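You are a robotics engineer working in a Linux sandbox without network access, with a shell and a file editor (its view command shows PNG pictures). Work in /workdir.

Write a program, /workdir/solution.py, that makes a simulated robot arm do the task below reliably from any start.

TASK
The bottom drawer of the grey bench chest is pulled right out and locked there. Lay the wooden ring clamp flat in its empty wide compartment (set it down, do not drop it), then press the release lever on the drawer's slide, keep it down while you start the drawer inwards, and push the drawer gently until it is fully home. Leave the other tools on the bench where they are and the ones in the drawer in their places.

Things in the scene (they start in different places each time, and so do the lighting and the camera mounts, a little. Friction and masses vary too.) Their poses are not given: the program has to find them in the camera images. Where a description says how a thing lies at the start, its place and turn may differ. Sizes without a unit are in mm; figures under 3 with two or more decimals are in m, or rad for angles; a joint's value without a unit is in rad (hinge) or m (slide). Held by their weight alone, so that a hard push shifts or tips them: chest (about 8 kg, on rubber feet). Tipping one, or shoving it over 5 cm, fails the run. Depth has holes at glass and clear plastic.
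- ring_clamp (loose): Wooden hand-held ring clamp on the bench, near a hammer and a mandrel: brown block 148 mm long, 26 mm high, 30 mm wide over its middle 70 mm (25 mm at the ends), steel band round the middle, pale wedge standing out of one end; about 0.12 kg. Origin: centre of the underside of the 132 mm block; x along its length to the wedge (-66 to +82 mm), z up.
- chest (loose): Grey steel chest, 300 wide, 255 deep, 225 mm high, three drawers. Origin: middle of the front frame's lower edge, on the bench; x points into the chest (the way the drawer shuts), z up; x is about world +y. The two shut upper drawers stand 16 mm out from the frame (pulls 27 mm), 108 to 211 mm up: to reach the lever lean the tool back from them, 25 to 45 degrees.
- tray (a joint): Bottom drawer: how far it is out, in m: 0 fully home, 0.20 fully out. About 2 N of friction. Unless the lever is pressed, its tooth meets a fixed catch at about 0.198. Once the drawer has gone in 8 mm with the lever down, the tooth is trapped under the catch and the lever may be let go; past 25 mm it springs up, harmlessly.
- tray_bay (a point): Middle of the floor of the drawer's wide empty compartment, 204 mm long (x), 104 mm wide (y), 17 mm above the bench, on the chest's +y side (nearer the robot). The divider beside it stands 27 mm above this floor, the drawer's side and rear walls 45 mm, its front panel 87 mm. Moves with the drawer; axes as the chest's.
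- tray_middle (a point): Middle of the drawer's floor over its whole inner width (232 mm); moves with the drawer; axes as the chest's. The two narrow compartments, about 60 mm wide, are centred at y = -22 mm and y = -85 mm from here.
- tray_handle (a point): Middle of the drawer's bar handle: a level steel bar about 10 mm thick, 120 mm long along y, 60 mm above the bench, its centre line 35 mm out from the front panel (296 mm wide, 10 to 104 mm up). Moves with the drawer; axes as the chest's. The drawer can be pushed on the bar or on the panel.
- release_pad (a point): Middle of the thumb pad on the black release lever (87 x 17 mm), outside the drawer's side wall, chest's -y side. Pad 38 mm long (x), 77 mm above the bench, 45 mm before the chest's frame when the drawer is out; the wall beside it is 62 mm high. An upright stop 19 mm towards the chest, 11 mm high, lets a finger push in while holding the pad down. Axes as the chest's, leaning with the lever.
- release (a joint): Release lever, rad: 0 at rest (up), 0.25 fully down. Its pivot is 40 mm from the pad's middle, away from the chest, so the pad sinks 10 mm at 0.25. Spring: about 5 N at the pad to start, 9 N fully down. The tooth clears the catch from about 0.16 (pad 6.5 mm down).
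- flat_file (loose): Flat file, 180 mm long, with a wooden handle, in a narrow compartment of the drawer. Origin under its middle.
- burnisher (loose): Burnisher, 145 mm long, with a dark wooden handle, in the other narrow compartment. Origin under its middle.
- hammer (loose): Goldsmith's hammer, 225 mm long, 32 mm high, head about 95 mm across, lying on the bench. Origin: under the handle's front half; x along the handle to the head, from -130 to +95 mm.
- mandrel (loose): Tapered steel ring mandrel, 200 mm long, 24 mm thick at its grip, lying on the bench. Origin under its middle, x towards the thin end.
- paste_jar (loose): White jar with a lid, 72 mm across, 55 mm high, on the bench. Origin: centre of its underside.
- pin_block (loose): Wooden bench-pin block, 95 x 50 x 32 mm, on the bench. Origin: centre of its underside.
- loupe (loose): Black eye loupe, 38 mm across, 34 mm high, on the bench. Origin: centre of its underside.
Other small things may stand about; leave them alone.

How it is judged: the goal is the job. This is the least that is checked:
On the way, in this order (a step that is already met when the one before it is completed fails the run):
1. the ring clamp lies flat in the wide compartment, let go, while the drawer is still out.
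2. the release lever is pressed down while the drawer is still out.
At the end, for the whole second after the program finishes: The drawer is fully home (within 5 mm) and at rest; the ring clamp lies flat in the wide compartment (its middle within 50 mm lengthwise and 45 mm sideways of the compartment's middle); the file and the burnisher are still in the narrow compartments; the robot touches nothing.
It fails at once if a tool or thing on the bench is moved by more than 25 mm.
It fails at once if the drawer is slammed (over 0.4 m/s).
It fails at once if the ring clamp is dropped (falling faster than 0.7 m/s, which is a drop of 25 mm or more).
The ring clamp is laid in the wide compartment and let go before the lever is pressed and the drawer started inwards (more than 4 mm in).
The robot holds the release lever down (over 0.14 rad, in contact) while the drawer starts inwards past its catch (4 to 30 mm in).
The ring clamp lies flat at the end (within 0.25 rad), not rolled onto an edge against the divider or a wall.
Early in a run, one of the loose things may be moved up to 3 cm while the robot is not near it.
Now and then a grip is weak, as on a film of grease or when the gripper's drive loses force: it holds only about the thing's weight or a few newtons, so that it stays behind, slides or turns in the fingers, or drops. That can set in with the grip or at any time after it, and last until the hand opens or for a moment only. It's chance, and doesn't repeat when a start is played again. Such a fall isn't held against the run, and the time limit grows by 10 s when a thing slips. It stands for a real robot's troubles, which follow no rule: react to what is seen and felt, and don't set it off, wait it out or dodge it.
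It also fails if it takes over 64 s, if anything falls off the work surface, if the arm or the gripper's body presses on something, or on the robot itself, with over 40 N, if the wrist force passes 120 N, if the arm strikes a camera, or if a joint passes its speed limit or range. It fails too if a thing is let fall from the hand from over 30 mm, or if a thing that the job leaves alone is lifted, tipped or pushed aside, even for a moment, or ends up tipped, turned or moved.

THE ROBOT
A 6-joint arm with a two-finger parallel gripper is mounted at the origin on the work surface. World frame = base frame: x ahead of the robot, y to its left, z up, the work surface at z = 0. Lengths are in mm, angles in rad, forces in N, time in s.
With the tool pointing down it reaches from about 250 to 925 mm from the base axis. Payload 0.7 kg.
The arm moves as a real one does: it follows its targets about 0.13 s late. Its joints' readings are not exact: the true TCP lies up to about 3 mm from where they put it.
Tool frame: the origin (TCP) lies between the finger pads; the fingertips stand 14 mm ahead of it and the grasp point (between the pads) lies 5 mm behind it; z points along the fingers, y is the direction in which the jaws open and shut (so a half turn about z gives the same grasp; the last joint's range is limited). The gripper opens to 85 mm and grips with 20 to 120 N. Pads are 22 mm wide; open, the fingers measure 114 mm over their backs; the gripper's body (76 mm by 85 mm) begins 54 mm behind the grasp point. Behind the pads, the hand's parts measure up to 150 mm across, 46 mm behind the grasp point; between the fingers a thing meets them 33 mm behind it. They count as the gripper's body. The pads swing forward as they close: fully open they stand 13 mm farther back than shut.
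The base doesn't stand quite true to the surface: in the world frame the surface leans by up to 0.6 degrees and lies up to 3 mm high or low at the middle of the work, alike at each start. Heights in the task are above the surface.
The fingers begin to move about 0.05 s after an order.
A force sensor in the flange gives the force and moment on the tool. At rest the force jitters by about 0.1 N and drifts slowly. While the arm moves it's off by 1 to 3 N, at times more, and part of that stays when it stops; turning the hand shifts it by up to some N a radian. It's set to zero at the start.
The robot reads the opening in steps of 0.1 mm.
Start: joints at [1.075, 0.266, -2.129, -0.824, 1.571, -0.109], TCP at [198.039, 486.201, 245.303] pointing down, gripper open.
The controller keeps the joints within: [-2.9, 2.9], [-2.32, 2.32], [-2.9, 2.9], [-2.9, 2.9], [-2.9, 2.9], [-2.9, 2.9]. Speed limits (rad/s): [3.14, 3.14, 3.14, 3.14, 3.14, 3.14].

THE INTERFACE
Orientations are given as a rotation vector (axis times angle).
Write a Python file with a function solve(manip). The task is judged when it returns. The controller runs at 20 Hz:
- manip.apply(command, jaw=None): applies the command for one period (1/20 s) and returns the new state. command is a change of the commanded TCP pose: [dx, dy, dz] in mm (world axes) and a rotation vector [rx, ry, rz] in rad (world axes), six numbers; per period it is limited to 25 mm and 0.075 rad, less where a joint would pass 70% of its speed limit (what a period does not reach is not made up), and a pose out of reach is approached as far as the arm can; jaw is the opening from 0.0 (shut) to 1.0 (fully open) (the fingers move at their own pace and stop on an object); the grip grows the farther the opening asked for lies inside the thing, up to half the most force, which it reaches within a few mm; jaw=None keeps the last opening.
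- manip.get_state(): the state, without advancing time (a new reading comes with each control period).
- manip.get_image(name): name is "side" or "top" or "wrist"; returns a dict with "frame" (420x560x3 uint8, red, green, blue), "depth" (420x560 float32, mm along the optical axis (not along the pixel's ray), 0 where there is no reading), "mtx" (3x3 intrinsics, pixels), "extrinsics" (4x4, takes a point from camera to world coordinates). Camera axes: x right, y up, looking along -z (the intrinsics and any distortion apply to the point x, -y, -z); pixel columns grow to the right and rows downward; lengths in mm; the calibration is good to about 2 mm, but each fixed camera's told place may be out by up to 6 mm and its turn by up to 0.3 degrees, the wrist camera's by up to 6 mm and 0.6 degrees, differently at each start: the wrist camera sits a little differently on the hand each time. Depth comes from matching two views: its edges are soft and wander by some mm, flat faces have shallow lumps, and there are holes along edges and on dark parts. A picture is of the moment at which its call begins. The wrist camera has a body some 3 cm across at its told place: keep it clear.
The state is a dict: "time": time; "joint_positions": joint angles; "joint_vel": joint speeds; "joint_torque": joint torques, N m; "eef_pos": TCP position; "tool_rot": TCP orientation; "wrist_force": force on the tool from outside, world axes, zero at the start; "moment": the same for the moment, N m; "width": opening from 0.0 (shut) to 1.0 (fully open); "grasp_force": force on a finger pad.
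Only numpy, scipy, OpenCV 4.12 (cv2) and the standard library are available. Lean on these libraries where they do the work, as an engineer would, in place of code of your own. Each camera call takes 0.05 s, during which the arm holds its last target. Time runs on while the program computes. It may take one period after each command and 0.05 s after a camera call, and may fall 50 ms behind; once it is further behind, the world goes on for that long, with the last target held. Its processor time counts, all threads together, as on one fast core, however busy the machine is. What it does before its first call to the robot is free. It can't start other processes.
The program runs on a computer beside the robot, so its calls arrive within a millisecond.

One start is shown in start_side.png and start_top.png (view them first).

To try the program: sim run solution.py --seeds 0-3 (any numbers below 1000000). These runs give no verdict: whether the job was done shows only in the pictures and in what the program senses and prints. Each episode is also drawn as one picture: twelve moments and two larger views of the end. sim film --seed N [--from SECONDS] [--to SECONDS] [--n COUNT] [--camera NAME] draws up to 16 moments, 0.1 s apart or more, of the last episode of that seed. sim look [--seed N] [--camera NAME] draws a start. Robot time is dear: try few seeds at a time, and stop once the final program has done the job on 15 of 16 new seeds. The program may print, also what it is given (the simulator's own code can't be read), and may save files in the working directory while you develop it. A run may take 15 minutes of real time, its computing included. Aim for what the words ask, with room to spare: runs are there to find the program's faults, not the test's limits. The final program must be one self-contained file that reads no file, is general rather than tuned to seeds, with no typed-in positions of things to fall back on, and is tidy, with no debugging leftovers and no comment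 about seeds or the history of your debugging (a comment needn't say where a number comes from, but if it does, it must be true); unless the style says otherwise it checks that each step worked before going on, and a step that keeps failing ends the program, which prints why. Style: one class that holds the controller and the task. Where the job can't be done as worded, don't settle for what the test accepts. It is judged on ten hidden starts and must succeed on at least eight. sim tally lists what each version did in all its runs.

View /workdir/start_side.png

View /workdir/start_top.png

```bash
cd /workdir; ls -la; sim --help; nproc; python3 -V; python3 -c "import matplotlib; print(matplotlib.__version__)"
```

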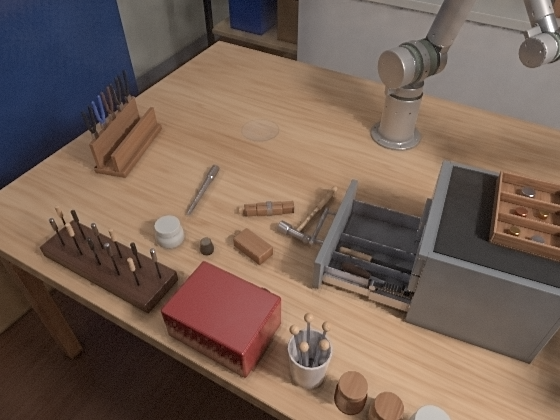

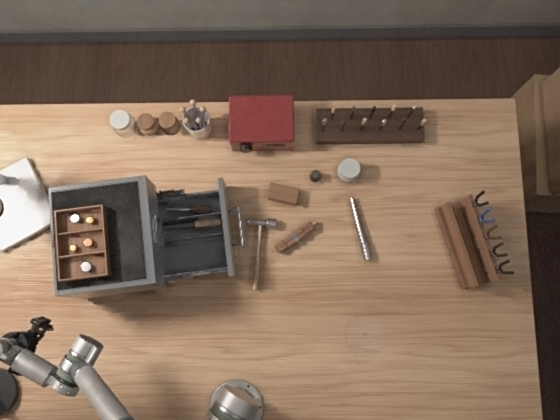

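```text
total 632
drwxr-xr-x  3 agent agent   4096 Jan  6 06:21 .
drwxr-xr-x 23 root  root    4096 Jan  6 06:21 ..
drwxr-xr-x  2 agent agent   4096 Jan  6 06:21 pics
-rw-r--r--  1 agent agent 334426 Jan  1  1970 start_side.png
-rw-r--r--  1 agent agent 298723 Jan  1  1970 start_top.png
usage: sim [-h] {run,look,film,tally} ...

positional arguments:
  {run,look,film,tally}

options:
  -h, --help            show this help message and exit
4
Python 3.13.15
Traceback (most recent call last):
  File "<string>", line 1, in <module>
    import matplotlib; print(matplotlib.__version__)
    ^^^^^^^^^^^^^^^^^
ModuleNotFoundError: No module named 'matplotlib'
```

```bash
cd /workdir; for c in run look film tally; do sim $c --help; done; ls pics; sim tally
```

```text
usage: sim run [-h] [--seeds SEEDS] [--film] program

positional arguments:
  program

options:
  -h, --help     show this help message and exit
  --seeds SEEDS
  --film
usage: sim look [-h] [--seed SEED] [--camera CAMERA]

options:
  -h, --help       show this help message and exit
  --seed SEED
  --camera CAMERA
usage: sim film [-h] [--seed SEED] [--from START] [--to STOP] [--n N]
                [--camera CAMERA]

options:
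  -h, --help       show this help message and exit
  --seed SEED
  --from START
  --to STOP
  --n N
  --camera CAMERA
usage: sim tally [-h] [program]

positional arguments:
  program

options:
  -h, --help  show this help message and exit
no runs yet
```

```bash
cd /workdir; mkdir -p data; cat > cap.py <<'E'
import numpy as np, pickle, time, os
def solve(manip):
    s=manip.get_state()
    d={n:manip.get_image(n) for n in ("top","side","wrist")}
    d['state']=s
    k=len([f for f in os.listdir('data') if f.startswith('c')])
    fn='data/c%d_%d.pkl'%(k,int(abs(d['top']['extrinsics'][0,3])*1000)%1000)
    pickle.dump(d,open(fn,'wb'))
    print(fn,s)
    for n in ("top","side","wrist"): print(n,d[n]['mtx'].round(1).tolist(),d[n]['extrinsics'].round(3).tolist())
E
time sim run cap.py --seeds 0-5; ls data pics
```

```text
seed 0: ran (1.45 s)
  peaks (forces smoothed over 0.04 s; joint_speed as a share of its limit): {'wrist_N': 0.02, 'joint_speed': 0.0}
  printed:
    data/c3_909.pkl {'time': 0.0, 'joint_positions': array([ 1.07487687,  0.26619235, -2.12901948, -0.82312719,  1.57080091,
           -0.10916437]), 'joint_vel': array([ 0.00055121, -0.0002252 , -0.00086565, -0.00146607, -0.00107735,
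            0.00018623]), 'joint_torque': array([-3.78212195e-02, -2.15225291e+01,  9.12930980e+00, -2.51978167e+00,
           -4.92416614e-03,  5.49799569e-03]), 'eef_pos': array([197.92117546, 485.95868623, 244.81555747]), 'tool_rot': array([ 2.60644662e+00,  1.75279908e+00, -1.79531465e-03]), 'wrist_force': array([0., 0., 0.]), 'moment': array([-9.02385122e-05, -1.26968470e-03,  7.68045477e-04]), 'grasp_force': 0.0, 'width': 1.0006440281030444}
    top [[551.4, 0.0, 279.2], [0.0, 551.4, 219.7], [0.0, 0.0, 1.0]] [[-0.007, 0.985, -0.171, 287.909], [-1.0, -0.008, -0.001, -148.426], [-0.003, 0.171, 0.985, 1677.28], [0.0, 0.0, 0.0, 1.0]]
    side [[460.7, 0.0, 273.6], [0.0, 460.7, 209.7], [0.0, 0.0, 1.0]] [[-0.526, -0.58, 0.622, 1273.404], [0.851, -0.375, 0.369, 272.826], [0.019, 0.723, 0.69, 860.551], [0.0, 0.0, 0.0, 1.0]]
    wrist [[404.0, 0.0, 286.0], [0.0, 404.0, 212.1], [0.0, 0.0, 1.0]] [[0.926, 0.364, 0.105, 217.712], [-0.378, 0.89, 0.254, 553.066], [-0.001, -0.275, 0.961, 371.365], [0.0, 0.0, 0.0, 1.0]]
seed 1: ran (1.45 s)
  peaks (forces smoothed over 0.04 s; joint_speed as a share of its limit): {'wrist_N': 0.02, 'joint_speed': 0.0}
  printed:
    data/c0_445.pkl {'time': 0.0, 'joint_positions': array([ 1.07490678,  0.26621977, -2.1290612 , -0.82315697,  1.57080936,
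           -0.10908524]), 'joint_vel': array([ 1.08866402e-05,  1.55684869e-04, -7.50412636e-04, -1.17340148e-03,
            4.26193053e-04,  8.67985456e-04]), 'joint_torque': array([-3.48535161e-02, -2.15404748e+01,  9.13608313e+00, -2.51774930e+00,
            1.01985898e-02,  1.27680573e-02]), 'eef_pos': array([197.8988481 , 485.95379378, 244.78952407]), 'tool_rot': array([ 2.60648072e+00,  1.75272886e+00, -1.85616687e-03]), 'wrist_force': array([0., 0., 0.]), 'moment': array([0.01471637, 0.00981035, 0.00554529]), 'grasp_force': 0.0, 'width': 1.0006440281030444}
    top [[551.4, 0.0, 279.2], [0.0, 551.4, 219.7], [0.0, 0.0, 1.0]] [[-0.02, 0.984, -0.177, 270.445], [-1.0, -0.021, -0.005, -137.921], [-0.009, 0.176, 0.984, 1698.408], [0.0, 0.0, 0.0, 1.0]]
    side [[460.7, 0.0, 273.6], [0.0, 460.7, 209.7], [0.0, 0.0, 1.0]] [[-0.497, -0.609, 0.618, 1272.999], [0.868, -0.338, 0.365, 287.108], [-0.014, 0.718, 0.696, 875.016], [0.0, 0.0, 0.0, 1.0]]
    wrist [[404.0, 0.0, 286.0], [0.0, 404.0, 212.1], [0.0, 0.0, 1.0]] [[0.926, 0.364, 0.105, 217.702], [-0.378, 0.89, 0.254, 553.072], [-0.001, -0.275, 0.961, 371.366], [0.0, 0.0, 0.0, 1.0]]
seed 2: ran (1.45 s)
  peaks (forces smoothed over 0.04 s; joint_speed as a share of its limit): {'wrist_N': 0.02, 'joint_speed': 0.0}
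  printed:
    data/c2_885.pkl {'time': 0.0, 'joint_positions': array([ 1.07494705,  0.26622079, -2.12904196, -0.82312998,  1.57077681,
           -0.10906124]), 'joint_vel': array([-8.65499526e-05, -3.32148168e-04,  4.13676705e-04, -8.58971162e-04,
            4.75950534e-05, -3.88300884e-04]), 'joint_torque': array([-3.77720564e-02, -2.15525381e+01,  9.12877498e+00, -2.52005449e+00,
           -3.68238500e-03, -9.83410190e-03]), 'eef_pos': array([197.88661819, 485.9615231 , 244.7921875 ]), 'tool_rot': array([ 2.60643911e+00,  1.75273171e+00, -1.84457914e-03]), 'wrist_force': array([0., 0., 0.]), 'moment': array([-0.00022591,  0.00213797,  0.00161223]), 'grasp_force': 0.0, 'width': 1.0006440281030444}
    top [[551.4, 0.0, 279.2], [0.0, 551.4, 219.7], [0.0, 0.0, 1.0]] [[0.014, 0.985, -0.175, 281.885], [-1.0, 0.017, 0.014, -120.983], [0.017, 0.174, 0.985, 1703.749], [0.0, 0.0, 0.0, 1.0]]
    side [[460.7, 0.0, 273.6], [0.0, 460.7, 209.7], [0.0, 0.0, 1.0]] [[-0.55, -0.591, 0.591, 1269.316], [0.835, -0.397, 0.381, 290.969], [0.009, 0.703, 0.712, 896.793], [0.0, 0.0, 0.0, 1.0]]
    wrist [[404.0, 0.0, 286.0], [0.0, 404.0, 212.1], [0.0, 0.0, 1.0]] [[0.926, 0.364, 0.105, 217.687], [-0.378, 0.89, 0.254, 553.07], [-0.001, -0.275, 0.961, 371.367], [0.0, 0.0, 0.0, 1.0]]
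seed 3: ran (1.45 s)
  peaks (forces smoothed over 0.04 s; joint_speed as a share of its limit): {'wrist_N': 0.02, 'joint_speed': 0.0}
  printed:
    data/c1_916.pkl {'time': 0.0, 'joint_positions': array([ 1.07491804,  0.26621541, -2.12907184, -0.82313338,  1.57084963,
           -0.10910101]), 'joint_vel': array([-2.15225743e-04,  4.08341494e-04,  2.31514431e-06, -7.03436209e-04,
           -5.80201322e-04, -2.04813425e-04]), 'joint_torque': array([-4.92261837e-02, -2.15728056e+01,  9.12569187e+00, -2.50470095e+00,
            2.77555394e-03, -1.93867602e-03]), 'eef_pos': array([197.88168547, 485.95148071, 244.78359937]), 'tool_rot': array([ 2.60647511e+00,  1.75277617e+00, -1.92709242e-03]), 'wrist_force': array([0., 0., 0.]), 'moment': array([-0.01158538,  0.00181459,  0.00883183]), 'grasp_force': 0.0, 'width': 1.0006440281030444}
    top [[551.4, 0.0, 279.2], [0.0, 551.4, 219.7], [0.0, 0.0, 1.0]] [[0.023, 0.988, -0.152, 294.917], [-1.0, 0.022, -0.009, -137.784], [-0.006, 0.153, 0.988, 1704.579], [0.0, 0.0, 0.0, 1.0]]
    side [[460.7, 0.0, 273.6], [0.0, 460.7, 209.7], [0.0, 0.0, 1.0]] [[-0.541, -0.57, 0.618, 1252.952], [0.841, -0.372, 0.393, 296.677], [0.006, 0.733, 0.681, 861.364], [0.0, 0.0, 0.0, 1.0]]
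    wrist [[404.0, 0.0, 286.0], [0.0, 404.0, 212.1], [0.0, 0.0, 1.0]] [[0.926, 0.364, 0.105, 217.706], [-0.378, 0.89, 0.254, 553.07], [-0.001, -0.275, 0.961, 371.366], [0.0, 0.0, 0.0, 1.0]]
seed 4: ran (1.45 s)
  peaks (forces smoothed over 0.04 s; joint_speed as a share of its limit): {'wrist_N': 0.02, 'joint_speed': 0.0}
  printed:
    data/c4_508.pkl {'time': 0.0, 'joint_positions': array([ 1.07491383,  0.26622103, -2.1290504 , -0.82310939,  1.5708156 ,
           -0.10910305]), 'joint_vel': array([ 7.50916727e-05,  2.02971387e-04, -3.05436503e-04, -1.48965060e-03,
           -7.86476071e-04,  3.72087514e-04]), 'joint_torque': array([-4.01587201e-02, -2.15631564e+01,  9.12563057e+00, -2.51462743e+00,
           -1.59213064e-02, -7.46502294e-03]), 'eef_pos': array([197.8920684 , 485.95163679, 244.7852446 ]), 'tool_rot': array([ 2.60644884e+00,  1.75275446e+00, -1.91363133e-03]), 'wrist_force': array([0., 0., 0.]), 'moment': array([ 0.00205516, -0.00384382,  0.01798722]), 'grasp_force': 0.0, 'width': 1.0006440281030444}
    top [[551.4, 0.0, 279.2], [0.0, 551.4, 219.7], [0.0, 0.0, 1.0]] [[0.012, 0.984, -0.177, 271.508], [-1.0, 0.01, -0.014, -151.035], [-0.012, 0.178, 0.984, 1701.752], [0.0, 0.0, 0.0, 1.0]]
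    side [[460.7, 0.0, 273.6], [0.0, 460.7, 209.7], [0.0, 0.0, 1.0]] [[-0.494, -0.593, 0.636, 1288.661], [0.869, -0.346, 0.354, 259.918], [0.01, 0.727, 0.686, 889.44], [0.0, 0.0, 0.0, 1.0]]
    wrist [[404.0, 0.0, 286.0], [0.0, 404.0, 212.1], [0.0, 0.0, 1.0]] [[0.926, 0.364, 0.105, 217.701], [-0.378, 0.89, 0.254, 553.073], [-0.001, -0.275, 0.961, 371.366], [0.0, 0.0, 0.0, 1.0]]
seed 5: ran (1.45 s)
  peaks (forces smoothed over 0.04 s; joint_speed as a share of its limit): {'wrist_N': 0.02, 'joint_speed': 0.0}
  printed:
    data/c5_380.pkl {'time': 0.0, 'joint_positions': array([ 1.07492029,  0.2661893 , -2.12905818, -0.823179  ,  1.57082129,
           -0.10914064]), 'joint_vel': array([ 0.0003728 ,  0.00084256, -0.00046412, -0.00183826, -0.00018504,
            0.00017394]), 'joint_torque': array([-3.88050483e-02, -2.15882386e+01,  9.11192320e+00, -2.50831976e+00,
           -1.95943665e-02,  6.39522527e-03]), 'eef_pos': array([197.89308262, 485.96299891, 244.81029893]), 'tool_rot': array([ 2.60645054e+00,  1.75283896e+00, -1.78769255e-03]), 'wrist_force': array([0., 0., 0.]), 'moment': array([-0.01731073, -0.00608838, -0.00147685]), 'grasp_force': 0.0, 'width': 1.0006440281030444}
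    top [[551.4, 0.0, 279.2], [0.0, 551.4, 219.7], [0.0, 0.0, 1.0]] [[-0.016, 0.986, -0.168, 280.381], [-1.0, -0.015, 0.01, -126.049], [0.008, 0.168, 0.986, 1689.488], [0.0, 0.0, 0.0, 1.0]]
    side [[460.7, 0.0, 273.6], [0.0, 460.7, 209.7], [0.0, 0.0, 1.0]] [[-0.51, -0.6, 0.616, 1256.035], [0.86, -0.345, 0.377, 283.779], [-0.013, 0.722, 0.692, 880.484], [0.0, 0.0, 0.0, 1.0]]
    wrist [[404.0, 0.0, 286.0], [0.0, 404.0, 212.1], [0.0, 0.0, 1.0]] [[0.926, 0.364, 0.105, 217.694], [-0.378, 0.89, 0.254, 553.067], [-0.001, -0.275, 0.961, 371.367], [0.0, 0.0, 0.0, 1.0]]
6 run
data:
c0_445.pkl
c1_916.pkl
c2_885.pkl
c3_909.pkl
c4_508.pkl
c5_380.pkl

pics:

real	0m30.666s
user	0m0.074s
sys	0m0.026s
```

```bash
cd /workdir; cat > viz.py <<'E'
import numpy as np, cv2, pickle, glob
def cloud(im):
    d=im['depth'].astype(float);K=im['mtx'];T=im['extrinsics']
    v,u=np.indices(d.shape)
    p=np.stack([(u-K[0,2])/K[0,0]*d,-(v-K[1,2])/K[1,1]*d,-d],-1)
    P=p@T[:3,:3].T+T[:3,3]; P[d<=0]=np.nan
    return P
def hcol(z,lo,hi):
    c=cv2.applyColorMap(np.uint8(np.clip((np.nan_to_num(z)-lo)/(hi-lo),0,1)*255),cv2.COLORMAP_TURBO); c[np.isnan(z)]=0; return c
E
cat > v1.py <<'E'
from viz import *
rows=[]
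for f in sorted(glob.glob('data/c*.pkl')):
    d=pickle.load(open(f,'rb'));im=d['top'];P=cloud(im)
    a=im['frame'][90:330,20:420,::-1];b=hcol(P[90:330,20:420,2],-10,120)
    rows.append(cv2.resize(np.hstack([a,b]),None,fx=2,fy=2,interpolation=cv2.INTER_CUBIC))
cv2.imwrite('a.png',np.vstack(rows[:3]));cv2.imwrite('b.png',np.vstack(rows[3:]))
im=d['side'];w=d['wrist']
cv2.imwrite('c.png',np.vstack([np.hstack([im['frame'][...,::-1],hcol(cloud(im)[...,2],-10,120)]),np.hstack([w['frame'][...,::-1],hcol(cloud(w)[...,2],-10,250)])]))
E
python3 v1.py
```

View /workdir/a.png

View /workdir/b.png

View /workdir/c.png

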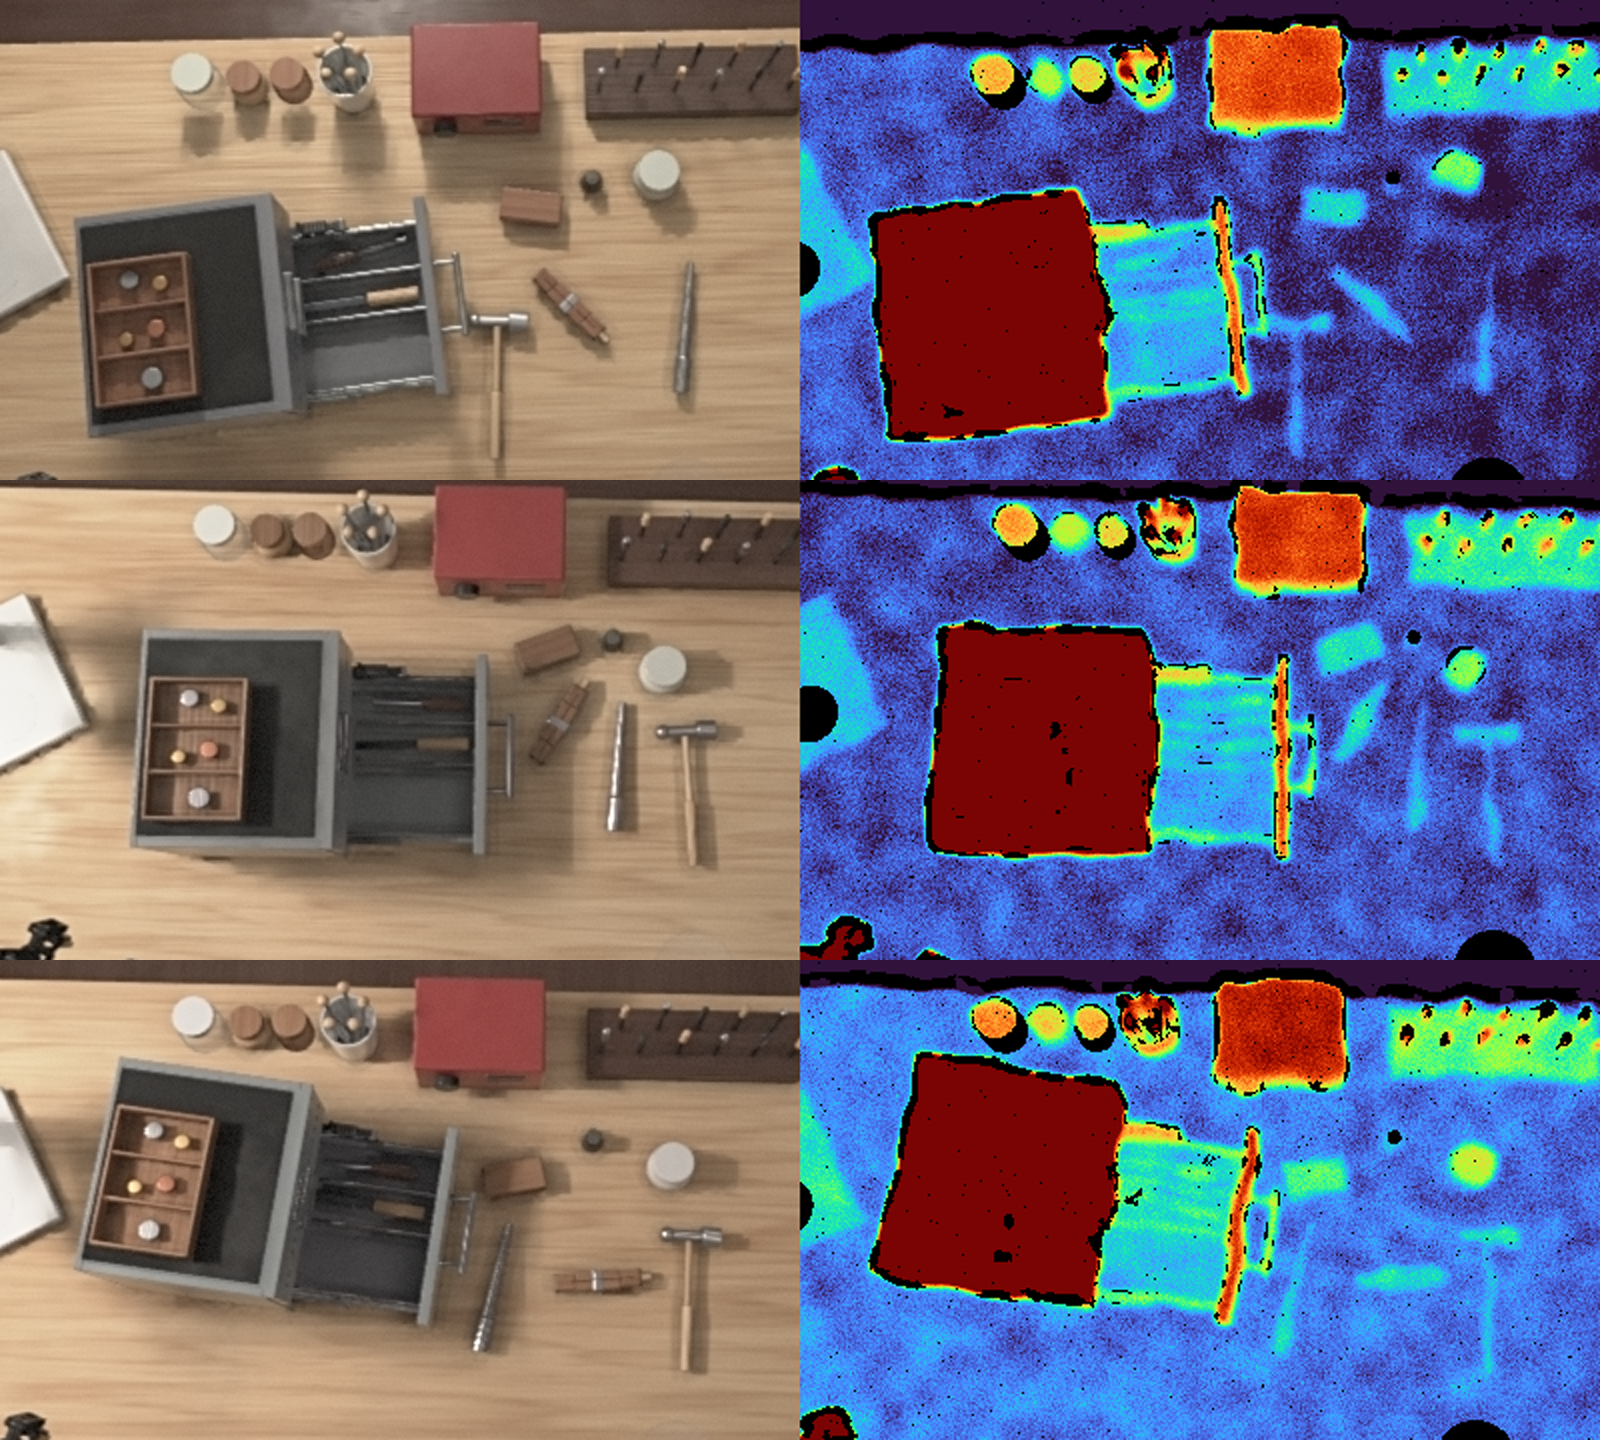

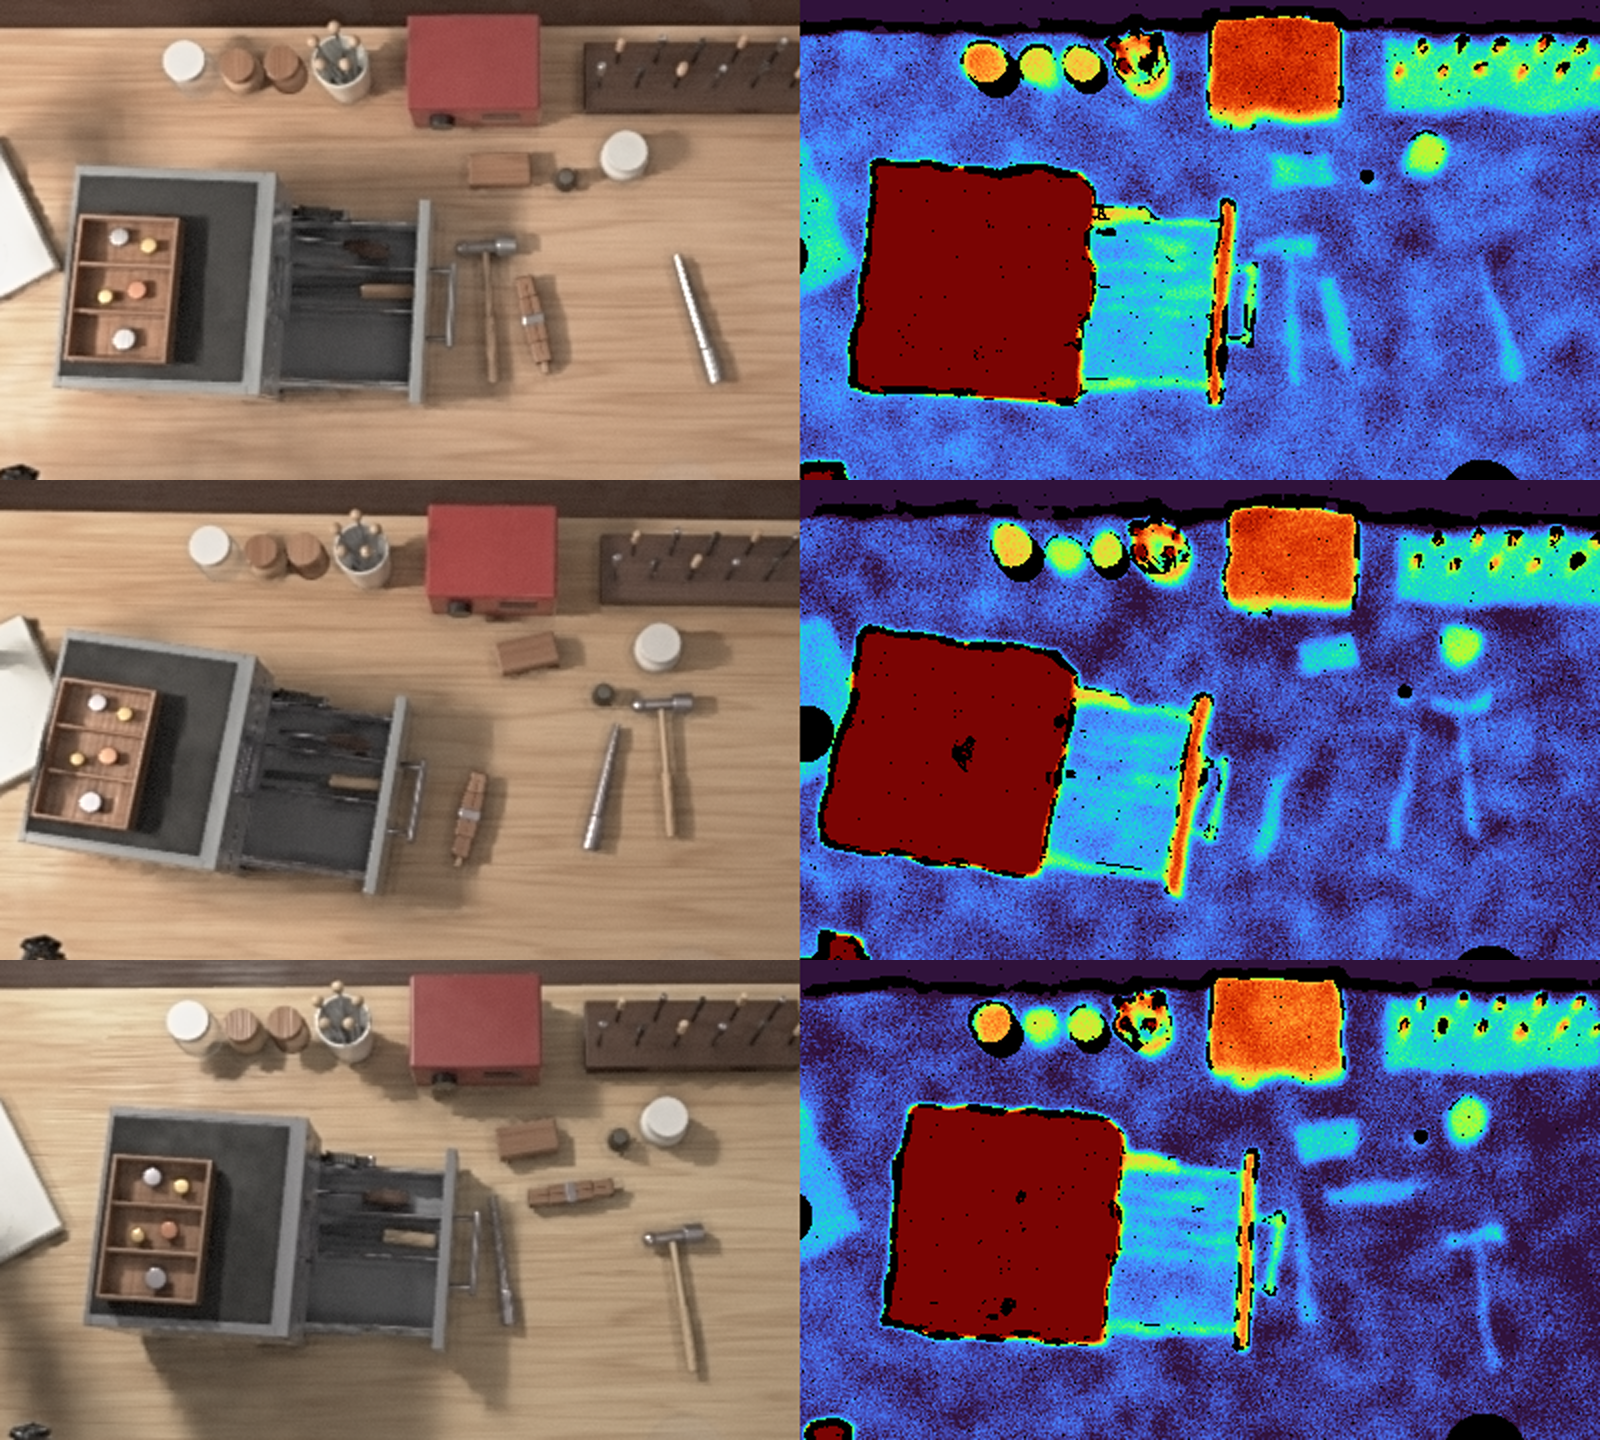

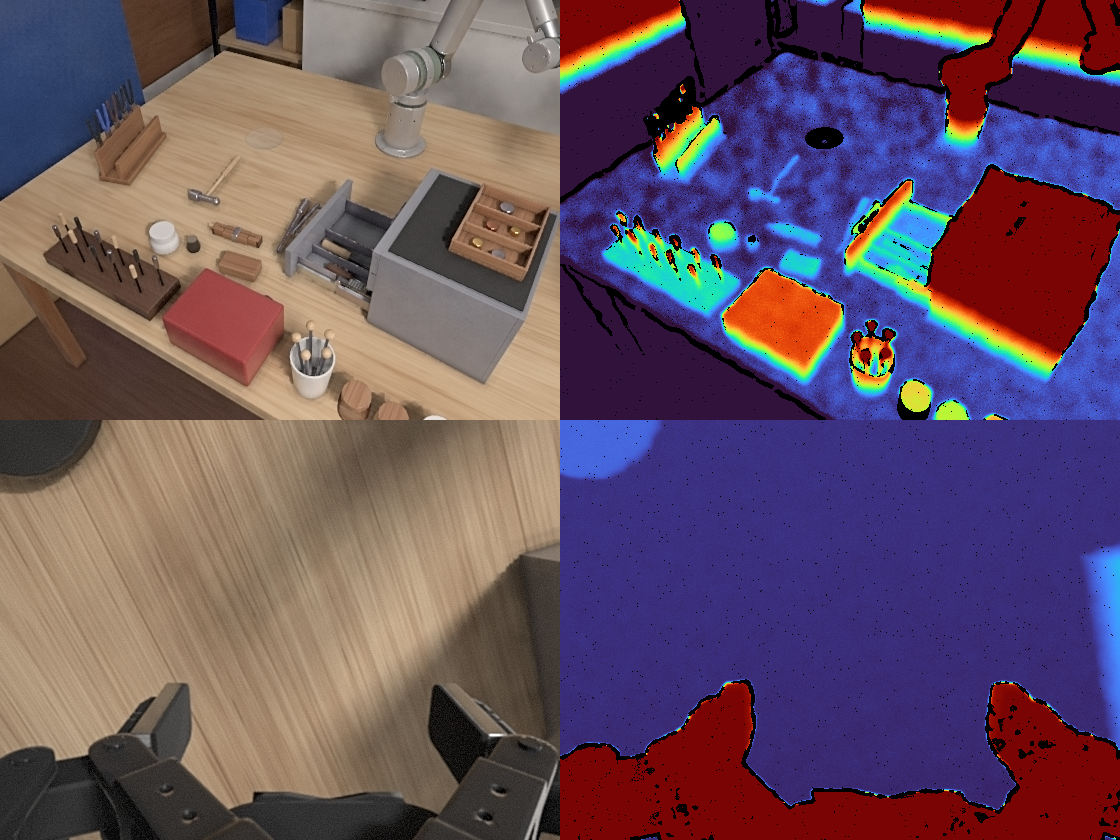

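```bash
cd /workdir; cat > coarse.py <<'E'
from viz import *
from scipy import ndimage as ni
def bench(P):
    Q=P[::4,::4].reshape(-1,3);Q=Q[np.isfinite(Q[:,2])]
    Q=Q[(abs(Q[:,2])<30)&(np.hypot(Q[:,0],Q[:,1])<900)]
    A=np.c_[Q[:,:2],np.ones(len(Q))];c=np.array([0,0,np.median(Q[:,2])])
    for t in (15,8,5,5):
        m=abs(A@c-Q[:,2])<t;c=np.linalg.lstsq(A[m],Q[m,2],rcond=None)[0]
    return c
def chest(im):
    P=cloud(im);c=bench(P);H=P[...,2]-P[...,:2]@c[:2]-c[2]
    m=cv2.morphologyEx(np.uint8((H>205)&(H<290)),cv2.MORPH_OPEN,np.ones((5,5)))
    l,n=ni.label(m);k=np.argmax(np.bincount(l.ravel())[1:])+1
    q=P[l==k][:,:2]
    (cx,cy),(w,h),a=cv2.minAreaRect(np.float32(q))
    a=np.radians(a)
    while a<np.pi/4:a+=np.pi/2;w,h=h,w
    while a>3*np.pi/4:a-=np.pi/2;w,h=h,w
    o=np.array([cx,cy])-np.array([np.cos(a),np.sin(a)])*(255-w/2)*1+0
    o=np.array([cx,cy])+np.array([np.cos(a),np.sin(a)])*(w/2-255)
    return o,a,w,h,c
if __name__=='__main__':
  for f in sorted(glob.glob('data/c*.pkl')):
    d=pickle.load(open(f,'rb'));print(f,chest(d['top']))
E
python3 coarse.py
cat viz.py > sur.py; sed -n '2,/^if __name/p' coarse.py | head -n -1 >> sur.py; cat >> sur.py <<'E'
from scipy.spatial.transform import Rotation as Rot
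def ori(h,lean=0):
    return Rot.from_euler('z',h)*Rot.from_euler('y',-lean)*Rot.from_euler('x',np.pi)
def solve(manip):
    s=manip.get_state(); cur=[s['eef_pos'].copy(),Rot.from_rotvec(s['tool_rot'])]
    log=[];views=[]
    def move(p,R,jaw=None,v=300):
        p=np.array(p,float);p0,R0=cur;rv=(R*R0.inv()).as_rotvec()
        n=int(max(np.linalg.norm(p-p0)/v,np.linalg.norm(rv)/1.2,0.3)*1.57*20)+1
        a=np.diff((1-np.cos(np.linspace(0,np.pi,n+1)))/2)
        for k in a: log.append(manip.apply(np.r_[(p-p0)*k,rv*k],jaw))
        for k in range(8): log.append(manip.apply(np.zeros(6),jaw))
        cur[:]=p,R; s=log[-1]
        print(round(s['time'],2),(s['eef_pos']-p).round(1),(Rot.from_rotvec(s['tool_rot'])*R.inv()).as_rotvec().round(3),s['joint_positions'].round(2),s['wrist_force'].round(1))
    def snap(all=False):
        d={n:manip.get_image(n) for n in (("wrist","top","side") if all else ("wrist",))};d['state']=manip.get_state();views.append(d)
    snap(True)
    o,a,w,h,c=chest(views[0]['top'])
    W=lambda x,y,z:np.r_[o+Rot.from_euler('z',a).as_matrix()[:2,:2]@[x,y],z]
    move([300,330,350],ori(0.6))
    move(W(-160,0,300),ori(a-np.pi));snap(True)
    move(W(-330,0,260),ori(a-np.pi));snap()
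    move(W(-100,0,200),ori(a-np.pi));snap(True)
    move(W(-100,60,130),ori(a-np.pi),0.55);snap(True)
    move(W(-100,-125,130),ori(a-np.pi),1);snap()
    move(W(-200,-60,220),ori(a-np.pi/2),0);snap()
    move(W(-180,-125,200),ori(a,np.pi/4),0);snap(True)
    move(W(-85,-128,125),ori(a,np.pi/4),0);snap(True)
    move(W(-85,-128,125),ori(a,np.pi/4),0.6);snap()
    move(W(-300,0,160),ori(a,np.pi/4),0);snap(True)
    pickle.dump((views,log,o,a),open('data/s_%d.pkl'%(int(abs(views[0]['top']['extrinsics'][0,3])*1000)%1000),'wb'))
E
python3 -c "
from sur import *
print(ori(np.pi/2,np.pi/4).as_matrix().round(2))"
```

```text
data/c0_445.pkl (array([486.70472689, 213.0130082 ]), np.float64(1.6861486360534), 278.7912292480469, 301.9554748535156, array([-0.00276916,  0.00801776,  0.02292222]))
data/c1_916.pkl (array([520.9033416 , 147.89172062]), np.float64(1.5802954385335053), 282.8558349609375, 302.15032958984375, array([-2.55537882e-03,  1.11989847e-05,  3.41621616e+00]))
data/c2_885.pkl (array([581.46290678, 182.2414849 ]), np.float64(1.4374125693885504), 274.075927734375, 302.2413330078125, array([2.73435919e-03, 4.24542936e-03, 8.46331593e+00]))
data/c3_909.pkl (array([514.2394256, 207.6632206]), np.float64(1.5087738350099866), 280.1184387207031, 299.3414001464844, array([-2.04688128e-03,  4.67785354e-03,  5.48489825e+00]))
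data/c4_508.pkl (array([508.85680399, 274.88155004]), np.float64(1.4393670633125597), 283.3005065917969, 297.331298828125, array([-0.00277431,  0.00312531,  1.66867885]))
data/c5_380.pkl (array([529.78476456, 177.25930025]), np.float64(1.4991851235051563), 280.79547119140625, 299.5897216796875, array([-1.83598502e-03,  4.45311631e-03, -2.26157011e+00]))
[[ 0.    1.    0.  ]
 [ 0.71 -0.    0.71]
 [ 0.71  0.   -0.71]]
```

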